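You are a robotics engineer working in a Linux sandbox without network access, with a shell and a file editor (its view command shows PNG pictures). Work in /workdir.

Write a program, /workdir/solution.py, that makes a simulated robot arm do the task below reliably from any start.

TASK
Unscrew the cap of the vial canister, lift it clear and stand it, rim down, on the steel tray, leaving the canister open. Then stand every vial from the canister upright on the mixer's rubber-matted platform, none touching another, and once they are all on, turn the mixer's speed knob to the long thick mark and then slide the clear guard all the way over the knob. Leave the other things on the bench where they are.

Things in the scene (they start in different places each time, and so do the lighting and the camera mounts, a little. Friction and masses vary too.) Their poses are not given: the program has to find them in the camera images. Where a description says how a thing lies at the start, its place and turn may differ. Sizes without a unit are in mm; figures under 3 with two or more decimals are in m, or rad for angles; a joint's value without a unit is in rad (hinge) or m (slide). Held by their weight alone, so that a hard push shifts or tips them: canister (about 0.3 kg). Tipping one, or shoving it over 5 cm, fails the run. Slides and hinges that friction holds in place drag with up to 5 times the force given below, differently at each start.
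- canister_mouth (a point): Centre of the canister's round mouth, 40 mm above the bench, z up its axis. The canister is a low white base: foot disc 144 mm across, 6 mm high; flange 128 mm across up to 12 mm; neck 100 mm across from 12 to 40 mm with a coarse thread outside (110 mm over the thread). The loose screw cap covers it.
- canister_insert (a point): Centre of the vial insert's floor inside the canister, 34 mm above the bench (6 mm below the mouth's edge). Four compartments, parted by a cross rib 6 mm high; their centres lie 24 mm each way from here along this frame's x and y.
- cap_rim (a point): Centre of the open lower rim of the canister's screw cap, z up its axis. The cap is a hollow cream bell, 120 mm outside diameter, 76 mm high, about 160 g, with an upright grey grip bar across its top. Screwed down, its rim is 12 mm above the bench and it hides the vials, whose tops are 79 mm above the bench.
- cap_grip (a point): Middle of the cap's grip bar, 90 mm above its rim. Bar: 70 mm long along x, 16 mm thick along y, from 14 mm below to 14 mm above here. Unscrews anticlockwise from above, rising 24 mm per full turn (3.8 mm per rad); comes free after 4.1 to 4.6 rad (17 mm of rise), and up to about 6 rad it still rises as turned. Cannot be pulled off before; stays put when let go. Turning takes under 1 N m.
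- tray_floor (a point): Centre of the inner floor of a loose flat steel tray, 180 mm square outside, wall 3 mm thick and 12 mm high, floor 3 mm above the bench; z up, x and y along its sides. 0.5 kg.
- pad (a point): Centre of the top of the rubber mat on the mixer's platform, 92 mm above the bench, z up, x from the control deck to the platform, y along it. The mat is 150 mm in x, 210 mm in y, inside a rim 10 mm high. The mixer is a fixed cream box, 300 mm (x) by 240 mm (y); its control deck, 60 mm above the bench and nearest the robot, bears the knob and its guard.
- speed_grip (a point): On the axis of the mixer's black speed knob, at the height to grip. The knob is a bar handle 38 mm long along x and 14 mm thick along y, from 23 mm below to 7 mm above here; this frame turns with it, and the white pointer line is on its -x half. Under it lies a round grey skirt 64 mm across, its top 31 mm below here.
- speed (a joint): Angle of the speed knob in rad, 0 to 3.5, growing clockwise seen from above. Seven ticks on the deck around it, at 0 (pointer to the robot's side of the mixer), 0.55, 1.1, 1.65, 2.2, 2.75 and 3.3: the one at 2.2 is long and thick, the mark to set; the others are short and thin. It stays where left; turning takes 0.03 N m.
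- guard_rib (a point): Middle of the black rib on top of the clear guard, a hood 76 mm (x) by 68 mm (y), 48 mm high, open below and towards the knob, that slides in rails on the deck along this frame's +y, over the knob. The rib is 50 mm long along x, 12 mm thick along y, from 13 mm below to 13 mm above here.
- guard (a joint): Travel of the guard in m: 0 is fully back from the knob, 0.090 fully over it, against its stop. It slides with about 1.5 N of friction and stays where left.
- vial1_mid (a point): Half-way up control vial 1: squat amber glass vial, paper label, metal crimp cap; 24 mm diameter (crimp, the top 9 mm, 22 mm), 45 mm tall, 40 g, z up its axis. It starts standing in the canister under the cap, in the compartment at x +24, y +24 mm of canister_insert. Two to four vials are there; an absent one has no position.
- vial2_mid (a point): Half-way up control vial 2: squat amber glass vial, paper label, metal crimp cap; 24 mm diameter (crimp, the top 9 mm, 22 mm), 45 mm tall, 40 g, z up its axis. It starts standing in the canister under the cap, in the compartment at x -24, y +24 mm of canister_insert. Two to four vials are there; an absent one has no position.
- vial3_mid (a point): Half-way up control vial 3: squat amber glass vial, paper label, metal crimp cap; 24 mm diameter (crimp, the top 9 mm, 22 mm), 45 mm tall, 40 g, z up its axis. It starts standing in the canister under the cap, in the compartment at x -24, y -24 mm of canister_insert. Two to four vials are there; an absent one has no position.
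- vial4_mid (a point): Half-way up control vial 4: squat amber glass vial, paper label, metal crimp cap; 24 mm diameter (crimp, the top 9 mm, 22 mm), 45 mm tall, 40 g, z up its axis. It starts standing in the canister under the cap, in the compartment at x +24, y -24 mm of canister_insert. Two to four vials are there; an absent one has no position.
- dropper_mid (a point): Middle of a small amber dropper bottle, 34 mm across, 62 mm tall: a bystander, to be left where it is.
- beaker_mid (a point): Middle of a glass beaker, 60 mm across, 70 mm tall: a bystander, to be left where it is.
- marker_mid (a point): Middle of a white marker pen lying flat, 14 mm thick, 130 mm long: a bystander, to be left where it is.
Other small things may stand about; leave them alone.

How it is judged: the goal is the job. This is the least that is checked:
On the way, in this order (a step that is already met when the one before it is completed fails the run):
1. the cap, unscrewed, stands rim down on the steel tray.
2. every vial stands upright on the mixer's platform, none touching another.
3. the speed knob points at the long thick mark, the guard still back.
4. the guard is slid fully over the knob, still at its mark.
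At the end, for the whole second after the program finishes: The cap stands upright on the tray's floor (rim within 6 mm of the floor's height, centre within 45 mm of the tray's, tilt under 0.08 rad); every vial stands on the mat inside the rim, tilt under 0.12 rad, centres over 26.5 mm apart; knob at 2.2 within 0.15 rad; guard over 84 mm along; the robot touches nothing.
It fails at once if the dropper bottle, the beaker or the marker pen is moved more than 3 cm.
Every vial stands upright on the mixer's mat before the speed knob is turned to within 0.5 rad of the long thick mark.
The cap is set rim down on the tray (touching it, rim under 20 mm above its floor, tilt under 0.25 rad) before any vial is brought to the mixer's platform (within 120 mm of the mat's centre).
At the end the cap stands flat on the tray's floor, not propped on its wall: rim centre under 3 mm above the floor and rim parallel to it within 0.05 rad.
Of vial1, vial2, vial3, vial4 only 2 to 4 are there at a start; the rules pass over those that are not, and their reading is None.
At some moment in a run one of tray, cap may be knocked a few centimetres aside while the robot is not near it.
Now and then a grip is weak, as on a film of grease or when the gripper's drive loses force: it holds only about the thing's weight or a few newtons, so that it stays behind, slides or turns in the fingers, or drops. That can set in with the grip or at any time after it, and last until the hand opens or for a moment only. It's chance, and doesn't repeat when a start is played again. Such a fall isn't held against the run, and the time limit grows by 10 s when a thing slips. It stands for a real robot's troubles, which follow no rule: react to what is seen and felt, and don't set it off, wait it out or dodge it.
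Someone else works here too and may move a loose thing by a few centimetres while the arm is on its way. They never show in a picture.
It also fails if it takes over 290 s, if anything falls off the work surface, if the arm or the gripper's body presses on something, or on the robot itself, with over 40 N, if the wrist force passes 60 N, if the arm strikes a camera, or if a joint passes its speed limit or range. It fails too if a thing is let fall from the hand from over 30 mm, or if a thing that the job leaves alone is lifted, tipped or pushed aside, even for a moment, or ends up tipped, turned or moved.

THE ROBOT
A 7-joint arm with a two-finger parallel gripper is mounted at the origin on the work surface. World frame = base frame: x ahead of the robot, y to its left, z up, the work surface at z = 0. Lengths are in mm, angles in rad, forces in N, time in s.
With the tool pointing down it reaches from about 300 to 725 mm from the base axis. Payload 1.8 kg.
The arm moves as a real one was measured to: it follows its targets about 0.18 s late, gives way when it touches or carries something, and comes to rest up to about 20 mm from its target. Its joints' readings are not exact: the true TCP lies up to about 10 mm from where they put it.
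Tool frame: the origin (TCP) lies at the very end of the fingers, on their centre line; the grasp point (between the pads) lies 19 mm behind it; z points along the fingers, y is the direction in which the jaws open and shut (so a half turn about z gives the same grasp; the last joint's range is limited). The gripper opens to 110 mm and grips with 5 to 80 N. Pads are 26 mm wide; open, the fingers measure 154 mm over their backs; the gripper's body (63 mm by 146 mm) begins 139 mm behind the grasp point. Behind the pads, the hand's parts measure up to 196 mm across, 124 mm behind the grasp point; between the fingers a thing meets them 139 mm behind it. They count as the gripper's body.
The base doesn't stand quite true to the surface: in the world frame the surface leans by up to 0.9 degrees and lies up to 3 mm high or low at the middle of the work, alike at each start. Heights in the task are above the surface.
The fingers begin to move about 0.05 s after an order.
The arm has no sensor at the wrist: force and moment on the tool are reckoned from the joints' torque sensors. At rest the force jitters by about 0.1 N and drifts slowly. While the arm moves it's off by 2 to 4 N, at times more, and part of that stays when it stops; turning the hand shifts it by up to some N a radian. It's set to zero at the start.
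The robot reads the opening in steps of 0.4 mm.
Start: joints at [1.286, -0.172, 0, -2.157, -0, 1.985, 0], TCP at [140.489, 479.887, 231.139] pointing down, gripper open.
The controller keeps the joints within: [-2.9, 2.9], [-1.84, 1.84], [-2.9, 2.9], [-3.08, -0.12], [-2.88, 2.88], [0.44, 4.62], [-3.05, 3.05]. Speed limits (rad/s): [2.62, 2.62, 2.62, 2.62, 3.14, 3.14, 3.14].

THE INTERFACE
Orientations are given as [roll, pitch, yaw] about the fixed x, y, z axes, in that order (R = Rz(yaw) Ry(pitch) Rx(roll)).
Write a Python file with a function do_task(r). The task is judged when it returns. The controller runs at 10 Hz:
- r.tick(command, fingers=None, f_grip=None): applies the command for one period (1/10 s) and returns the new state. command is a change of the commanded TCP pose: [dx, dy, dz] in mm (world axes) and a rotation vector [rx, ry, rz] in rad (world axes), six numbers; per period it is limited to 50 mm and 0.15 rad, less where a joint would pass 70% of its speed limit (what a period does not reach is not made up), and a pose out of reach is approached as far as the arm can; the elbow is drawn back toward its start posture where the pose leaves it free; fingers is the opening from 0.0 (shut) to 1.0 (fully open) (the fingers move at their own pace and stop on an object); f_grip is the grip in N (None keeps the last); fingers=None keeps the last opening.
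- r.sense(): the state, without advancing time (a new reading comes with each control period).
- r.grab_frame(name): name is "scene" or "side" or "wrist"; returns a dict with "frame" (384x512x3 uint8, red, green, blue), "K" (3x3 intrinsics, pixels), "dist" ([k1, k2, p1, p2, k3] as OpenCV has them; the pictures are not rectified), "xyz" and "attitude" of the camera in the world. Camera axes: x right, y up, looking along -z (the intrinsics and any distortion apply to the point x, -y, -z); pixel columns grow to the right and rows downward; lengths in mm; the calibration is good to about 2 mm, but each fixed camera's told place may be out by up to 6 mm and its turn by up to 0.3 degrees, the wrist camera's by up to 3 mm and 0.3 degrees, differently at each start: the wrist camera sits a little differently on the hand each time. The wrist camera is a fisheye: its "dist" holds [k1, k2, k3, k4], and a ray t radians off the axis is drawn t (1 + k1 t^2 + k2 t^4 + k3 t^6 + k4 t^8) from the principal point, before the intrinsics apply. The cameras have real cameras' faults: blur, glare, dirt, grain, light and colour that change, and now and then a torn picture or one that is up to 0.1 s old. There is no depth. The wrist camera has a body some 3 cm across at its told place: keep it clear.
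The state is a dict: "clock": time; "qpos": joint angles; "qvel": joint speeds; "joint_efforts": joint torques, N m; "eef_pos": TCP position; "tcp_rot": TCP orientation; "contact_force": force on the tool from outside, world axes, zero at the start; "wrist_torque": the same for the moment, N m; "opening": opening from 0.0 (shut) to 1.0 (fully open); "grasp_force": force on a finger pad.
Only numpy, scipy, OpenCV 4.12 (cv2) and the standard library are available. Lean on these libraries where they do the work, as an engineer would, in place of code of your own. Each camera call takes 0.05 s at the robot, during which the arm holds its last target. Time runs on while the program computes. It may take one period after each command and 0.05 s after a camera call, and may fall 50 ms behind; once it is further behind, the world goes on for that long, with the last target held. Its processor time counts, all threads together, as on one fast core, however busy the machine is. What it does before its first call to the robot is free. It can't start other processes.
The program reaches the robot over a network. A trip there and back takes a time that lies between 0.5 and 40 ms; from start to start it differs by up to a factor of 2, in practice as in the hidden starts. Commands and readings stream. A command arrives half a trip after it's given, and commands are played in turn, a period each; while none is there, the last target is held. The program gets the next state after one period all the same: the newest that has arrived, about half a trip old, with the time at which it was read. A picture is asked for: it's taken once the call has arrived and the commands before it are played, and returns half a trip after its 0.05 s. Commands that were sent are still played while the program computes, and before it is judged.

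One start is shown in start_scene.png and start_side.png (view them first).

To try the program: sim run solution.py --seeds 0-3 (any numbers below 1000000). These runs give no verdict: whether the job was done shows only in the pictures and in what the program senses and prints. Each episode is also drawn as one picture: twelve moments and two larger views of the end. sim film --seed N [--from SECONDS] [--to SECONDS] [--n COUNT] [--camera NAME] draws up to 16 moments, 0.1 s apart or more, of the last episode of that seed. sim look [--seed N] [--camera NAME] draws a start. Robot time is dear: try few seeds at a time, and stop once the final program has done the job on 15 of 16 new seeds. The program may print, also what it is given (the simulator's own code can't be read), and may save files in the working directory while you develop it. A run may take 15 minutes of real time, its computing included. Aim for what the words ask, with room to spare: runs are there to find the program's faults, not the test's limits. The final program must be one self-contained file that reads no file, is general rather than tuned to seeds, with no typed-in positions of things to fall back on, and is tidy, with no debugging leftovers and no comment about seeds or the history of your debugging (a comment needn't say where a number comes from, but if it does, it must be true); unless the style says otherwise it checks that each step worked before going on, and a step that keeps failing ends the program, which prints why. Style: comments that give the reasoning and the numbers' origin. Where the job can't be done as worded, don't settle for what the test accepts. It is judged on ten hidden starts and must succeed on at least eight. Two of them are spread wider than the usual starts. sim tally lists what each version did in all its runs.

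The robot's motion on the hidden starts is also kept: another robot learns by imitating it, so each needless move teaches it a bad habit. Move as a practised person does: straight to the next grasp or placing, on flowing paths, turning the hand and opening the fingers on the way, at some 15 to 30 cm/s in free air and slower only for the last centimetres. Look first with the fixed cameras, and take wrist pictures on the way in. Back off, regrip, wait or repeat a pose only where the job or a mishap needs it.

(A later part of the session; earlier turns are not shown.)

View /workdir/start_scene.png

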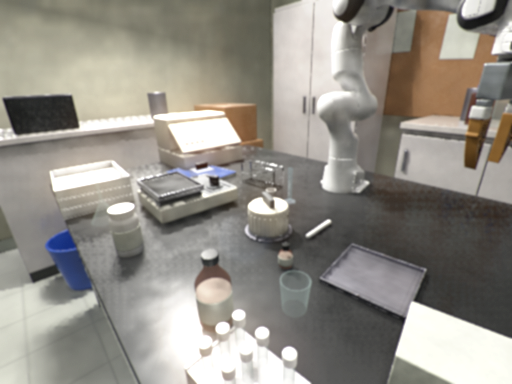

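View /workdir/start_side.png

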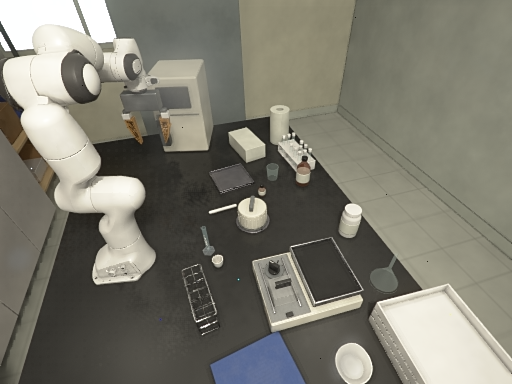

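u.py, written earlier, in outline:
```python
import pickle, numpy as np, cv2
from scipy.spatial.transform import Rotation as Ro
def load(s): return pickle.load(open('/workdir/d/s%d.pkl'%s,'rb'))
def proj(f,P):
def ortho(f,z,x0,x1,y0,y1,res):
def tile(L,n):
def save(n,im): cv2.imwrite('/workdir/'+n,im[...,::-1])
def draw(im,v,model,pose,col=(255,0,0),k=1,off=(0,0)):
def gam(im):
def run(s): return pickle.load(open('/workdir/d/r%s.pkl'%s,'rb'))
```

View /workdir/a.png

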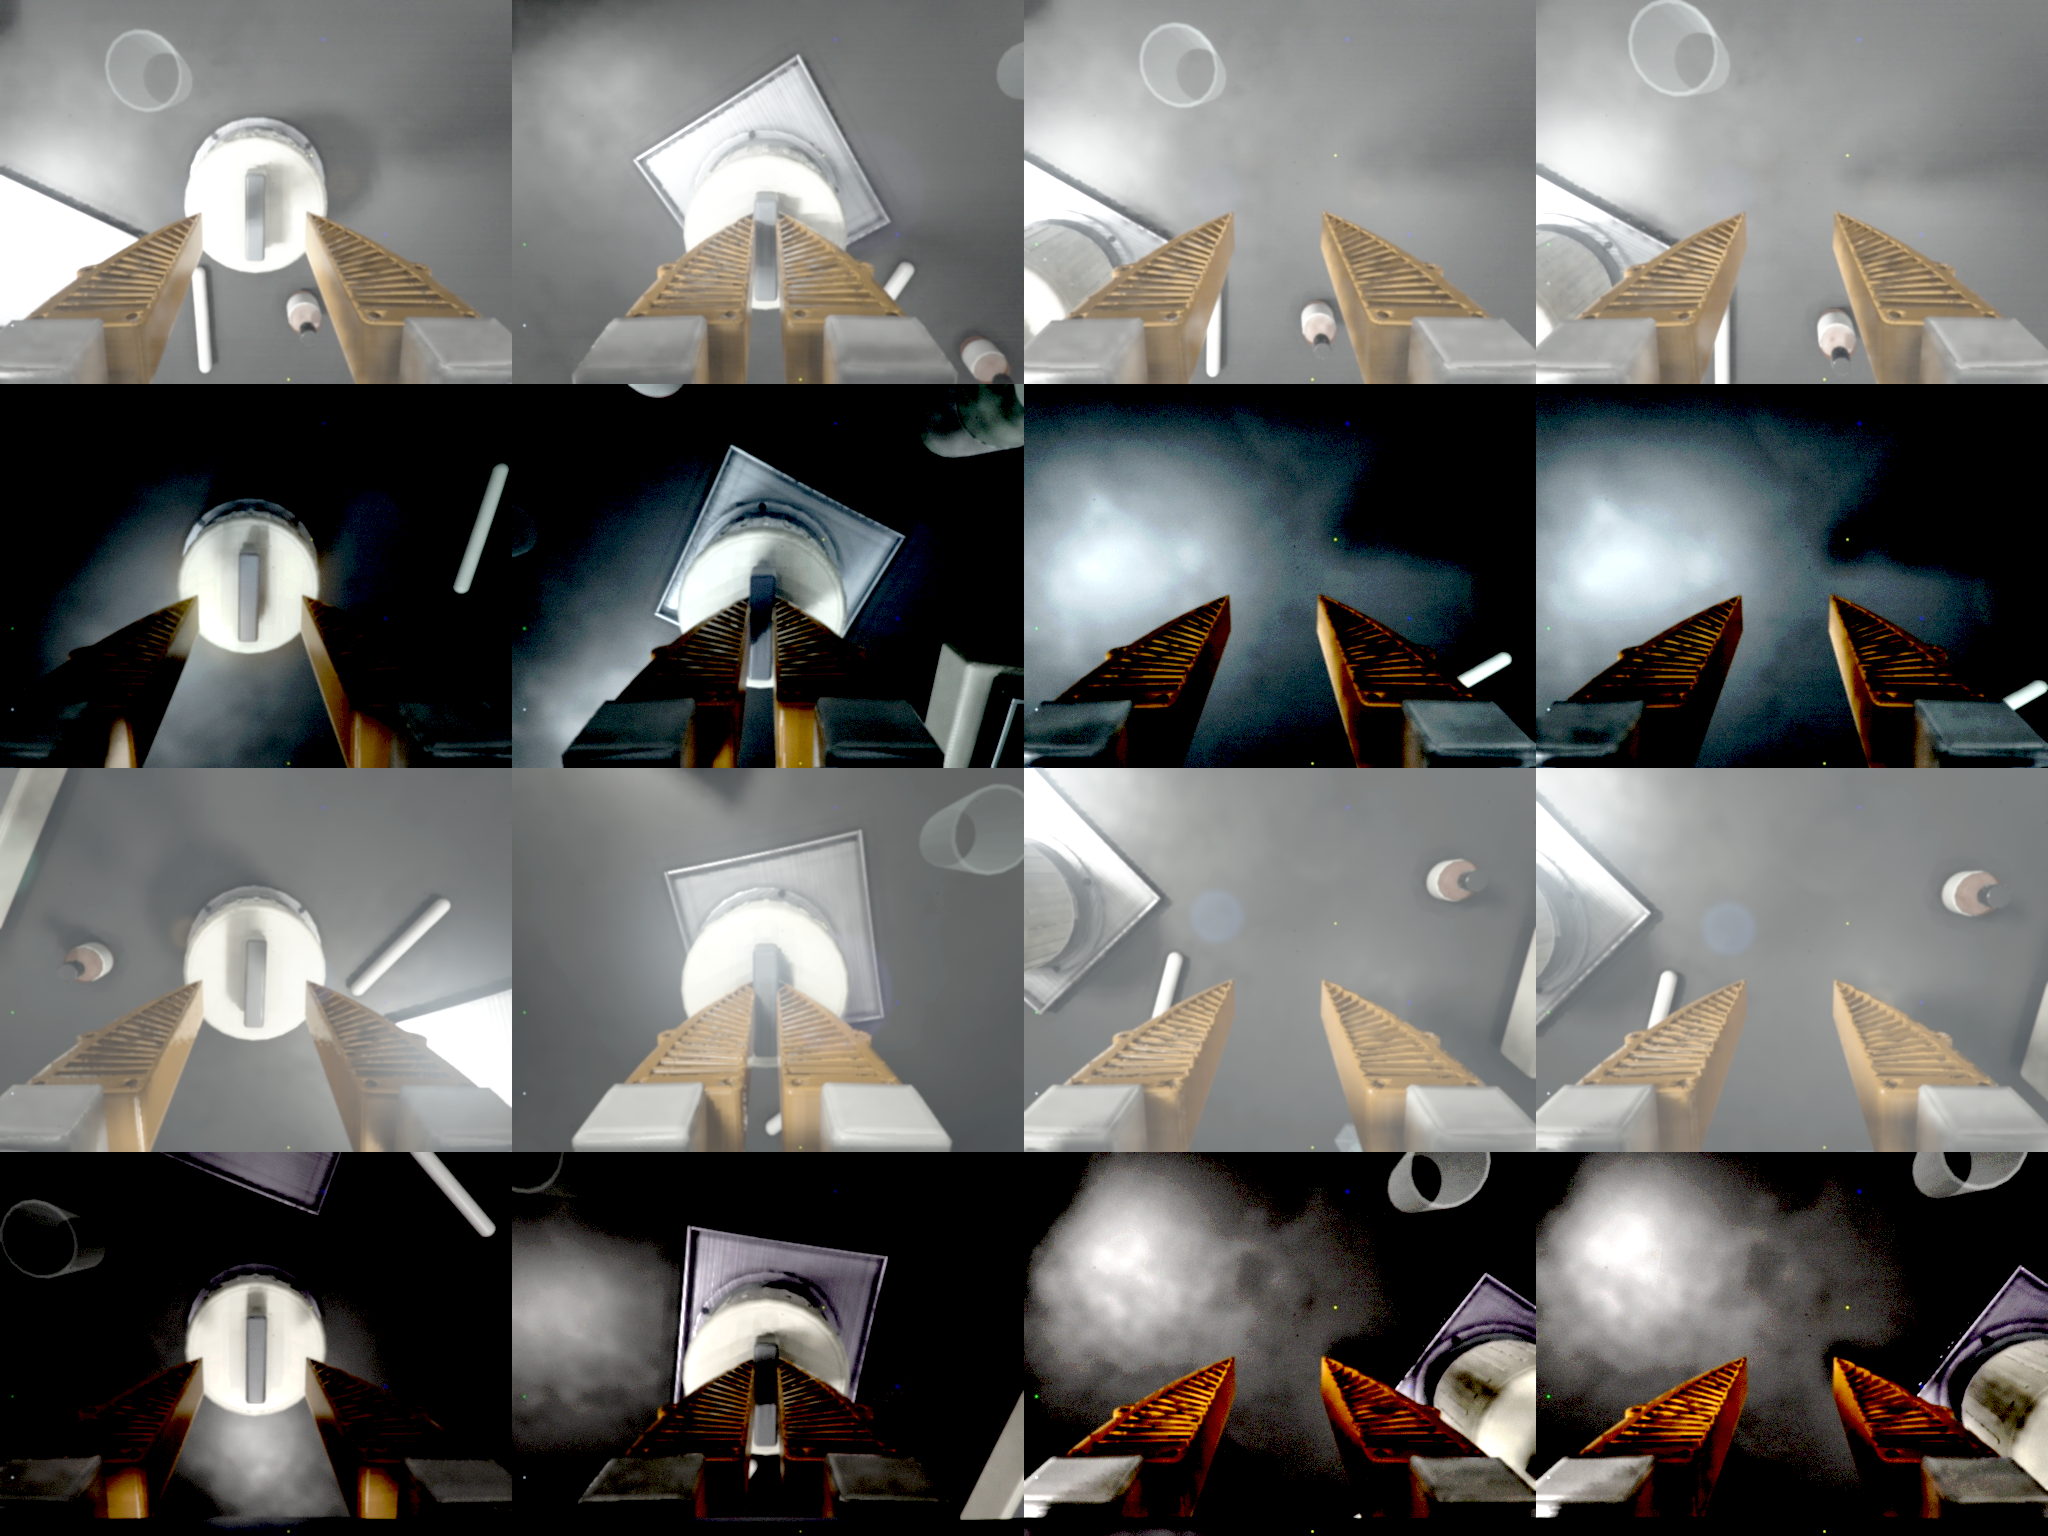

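```bash
cd /workdir; python3 -c "
from u import *
L=[]
for s,c in ((0,(535,197)),(1,(370,369)),(5,(464,305))):
  W=[f for f in run(s)[1] if f['name']=='wrist']
  for i in (1,4,5,6): L.append(gam(ortho(W[i],11,c[0]-100,c[0]+100,c[1]-100,c[1]+100,.45)))
save('a.png',tile(L,4))
dump(2,7.5,13)"
```

View /workdir/a.png

```text
7.53 [492.4  80.9  94.8] [ 0.    0.01 -2.61] F [-1.9  0.8  1.2] Mz 0.05 gap 70.1/70 gf 0.6
7.62 [492.4  80.8  94.8] [ 0.    0.01 -2.61] F [-2.2  0.9  1. ] Mz 0.07 gap 70.1/70 gf 0.6
7.72 [492.4  80.8  94.8] [ 0.    0.01 -2.61] F [-2.   0.8  1.1] Mz 0.05 gap 70.1/70 gf 0.6
7.83 [492.5  80.8  94.8] [ 0.    0.01 -2.61] F [-1.1  0.2  0.8] Mz 0.06 gap 68.3/0 gf 0.5
7.92 [492.5  80.5  94.8] [ 0.    0.01 -2.61] F [-1.3  0.5 -0.1] Mz 0.07 gap 37.8/0 gf 0.0
8.03 [492.5  80.6  94.8] [ 0.    0.01 -2.61] F [-1.  -0.2  1.2] Mz 0.04 gap 14.0/0 gf 40.0
8.12 [492.5  80.6  94.8] [ 0.    0.01 -2.61] F [-1.1  0.7  1.8] Mz 0.02 gap 14.0/0 gf 40.0
8.22 [492.5  80.6  94.8] [ 0.    0.01 -2.61] F [-1.2  0.5  0.8] Mz 0.06 gap 13.7/0 gf 40.0
8.32 [492.5  80.8  94.8] [ 0.    0.01 -2.61] F [-0.9  0.2  0.4] Mz 0.04 gap 13.7/0 gf 40.0
8.43 [492.4  81.3  94.8] [ 0.    0.01 -2.59] F [-0.3  0.2  0.5] Mz -0.02 gap 13.7/0 gf 40.0
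8.53 [492.4  81.7  94.8] [ 0.    0.01 -2.53] F [-1.8  0.1 -0.6] Mz 0.09 gap 13.7/0 gf 40.0
8.62 [492.4  81.8  94.8] [ 0.    0.01 -2.43] F [-2.1 -0.3  0.1] Mz 0.12 gap 13.7/0 gf 40.0
8.72 [492.4  81.8  94.8] [ 0.    0.   -2.31] F [-2.3  0.2  0.1] Mz -0.01 gap 13.7/0 gf 40.0
8.82 [492.4  81.8  95. ] [ 0.    0.   -2.19] F [-1.4  0.5  1.4] Mz -0.06 gap 13.7/0 gf 40.0
8.93 [492.6  81.8  95.3] [ 0.01  0.   -2.05] F [-1.4  0.3 -0.3] Mz -0.05 gap 13.7/0 gf 40.0
9.03 [492.7  81.8  95.6] [ 0.01  0.   -1.91] F [-3.  -0.6  0.2] Mz 0.06 gap 13.7/0 gf 40.0
9.12 [492.9  81.9  96. ] [ 0.01  0.   -1.78] F [-2.3 -1.  -0.1] Mz 0.03 gap 13.7/0 gf 40.0
9.22 [493.   81.9  96.4] [ 0.01  0.   -1.64] F [-2.6 -0.5 -0.3] Mz -0.02 gap 13.7/0 gf 40.0
9.32 [493.1  81.9  96.8] [ 0.01  0.   -1.5 ] F [-2.9 -0.1  0.9] Mz -0.06 gap 13.7/0 gf 40.0
9.43 [493.   81.9  97.3] [ 0.01 -0.   -1.37] F [-2.9 -0.6  0.8] Mz -0.04 gap 13.7/0 gf 40.0
9.53 [492.9  81.9  97.8] [ 0.01 -0.   -1.23] F [-3.3 -1.7  0. ] Mz -0.03 gap 13.7/0 gf 40.0
9.62 [492.8  81.9  98.3] [ 0.01 -0.   -1.09] F [-3.   0.4  1.4] Mz -0.15 gap 13.7/0 gf 40.0
9.72 [492.9  81.9  98.9] [ 0.01 -0.   -0.96] F [-2.  -0.5  0.3] Mz -0.09 gap 13.7/0 gf 40.0
9.82 [492.8  81.9  99.4] [ 0.01 -0.01 -0.82] F [-2.9 -0.5 -0.2] Mz -0.15 gap 13.7/0 gf 40.0
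9.93 [492.8  81.9  99.9] [ 0.01 -0.01 -0.68] F [-3.3 -1.6 -0.8] Mz -0.13 gap 13.7/0 gf 40.0
10.03 [492.8  81.9 100.4] [ 0.01 -0.01 -0.54] F [-2.5 -0.5  0.2] Mz -0.15 gap 13.7/0 gf 40.0
10.12 [493.   81.8 100.8] [ 0.01 -0.01 -0.41] F [-1.6 -1.8 -0.9] Mz -0.08 gap 13.7/0 gf 40.0
10.22 [493.3  81.4 101.3] [ 0.01 -0.01 -0.27] F [-1.7 -1.8  0.1] Mz -0.10 gap 13.7/0 gf 40.0
10.32 [493.5  81.1 101.8] [ 0.   -0.01 -0.13] F [-1.3 -1.5 -0.9] Mz -0.08 gap 13.7/0 gf 40.0
10.43 [493.7  80.8 102.3] [ 0.   -0.01  0.  ] F [-1.2 -2.2 -0.8] Mz -0.11 gap 13.7/0 gf 40.0
10.53 [493.9  80.4 102.9] [ 0.   -0.01  0.14] F [-2.  -1.8 -0. ] Mz -0.19 gap 13.7/0 gf 40.0
10.62 [494.1  80.1 103.4] [-0.   -0.01  0.28] F [-0.5 -1.6 -0.3] Mz -0.07 gap 13.7/0 gf 40.0
10.72 [494.2  80.  103.9] [-0.   -0.01  0.41] F [-0.8 -1.5 -1. ] Mz -0.12 gap 13.7/0 gf 40.0
10.82 [494.5  79.7 104.4] [-0.   -0.01  0.55] F [-1.8 -2.7 -0.7] Mz -0.24 gap 13.7/0 gf 40.0
10.93 [494.7  79.5 104.8] [-0.01 -0.01  0.69] F [-0.5 -3.  -1.2] Mz -0.16 gap 13.7/0 gf 40.0
11.03 [494.9  79.4 105.3] [-0.01 -0.01  0.83] F [-0.7 -2.9 -0.2] Mz -0.21 gap 13.7/0 gf 40.0
11.12 [495.2  79.3 105.8] [-0.01 -0.01  0.96] F [-0.4 -1.2  0.1] Mz -0.09 gap 13.7/0 gf 40.0
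11.22 [495.3  79.3 106.2] [-0.01 -0.01  1.1 ] F [-0.7 -2.   0.4] Mz -0.17 gap 13.7/0 gf 40.0
11.32 [495.3  79.5 106.8] [-0.01 -0.01  1.24] F [ 0.1 -2.6 -0.9] Mz -0.16 gap 13.7/0 gf 40.0
11.43 [495.5  79.8 107.2] [-0.01 -0.01  1.37] F [-0.4 -1.1 -0.5] Mz -0.09 gap 13.7/0 gf 40.0
11.53 [495.2  80.  107.7] [-0.01 -0.    1.51] F [ 0.5 -1.1 -1.6] Mz -0.10 gap 13.7/0 gf 40.0
11.62 [495.1  80.3 108.2] [-0.01 -0.    1.65] F [ 1.3  0.3 -0.8] Mz -0.02 gap 13.7/0 gf 40.0
11.72 [495.1  80.6 108.7] [-0.01 -0.    1.79] F [ 1.1 -0.7 -0. ] Mz -0.09 gap 13.7/0 gf 40.0
11.82 [494.7  80.6 109. ] [-0.01  0.    1.91] F [ 0.7 -0.6 -0.3] Mz -0.11 gap 13.7/0 gf 40.0
11.93 [494.5  80.7 109.3] [-0.01  0.    2.02] F [ 0.1 -0.2 -0. ] Mz -0.06 gap 13.7/0 gf 40.0
12.03 [494.3  81.  109.5] [-0.01  0.    2.09] F [ 1.5 -0.4 -0.8] Mz -0.13 gap 13.7/0 gf 40.0
12.12 [494.4  81.2 109.8] [-0.01  0.    2.13] F [ 0.7  0.3 -2. ] Mz -0.05 gap 13.7/0 gf 40.0
12.22 [494.4  81.2 109.8] [-0.01  0.    2.15] F [ 0.9  0.2 -1.4] Mz -0.05 gap 13.7/0 gf 40.0
12.49 [494.4  81.2 109.8] [-0.01  0.    2.16] F [ 1.1 -0.2 -1.1] Mz -0.07 gap 13.7/0 gf 40.0
12.59 [494.4  81.2 109.9] [-0.01  0.    2.16] F [ 1.1 -0.3 -2.2] Mz -0.05 gap 13.7/0 gf 40.0
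12.69 [494.3  81.2 110.3] [-0.01  0.    2.16] F [ 1.2 -0.6 -2.4] Mz -0.05 gap 13.7/0 gf 40.0
12.79 [493.8  81.1 111.6] [-0.01  0.    2.16] F [ 0.6  0.6 -5.2] Mz 0.01 gap 13.7/0 gf 40.0
12.89 [491.4  80.7 113.1] [ 0.   -0.    2.16] F [ 0.1  0.3 -5.9] Mz -0.01 gap 13.7/0 gf 40.0
12.99 [489.3  80.4 116.5] [ 0.01 -0.01  2.16] F [ 0.2  0.5 -7.1] Mz 0.03 gap 13.7/0 gf 40.0
```

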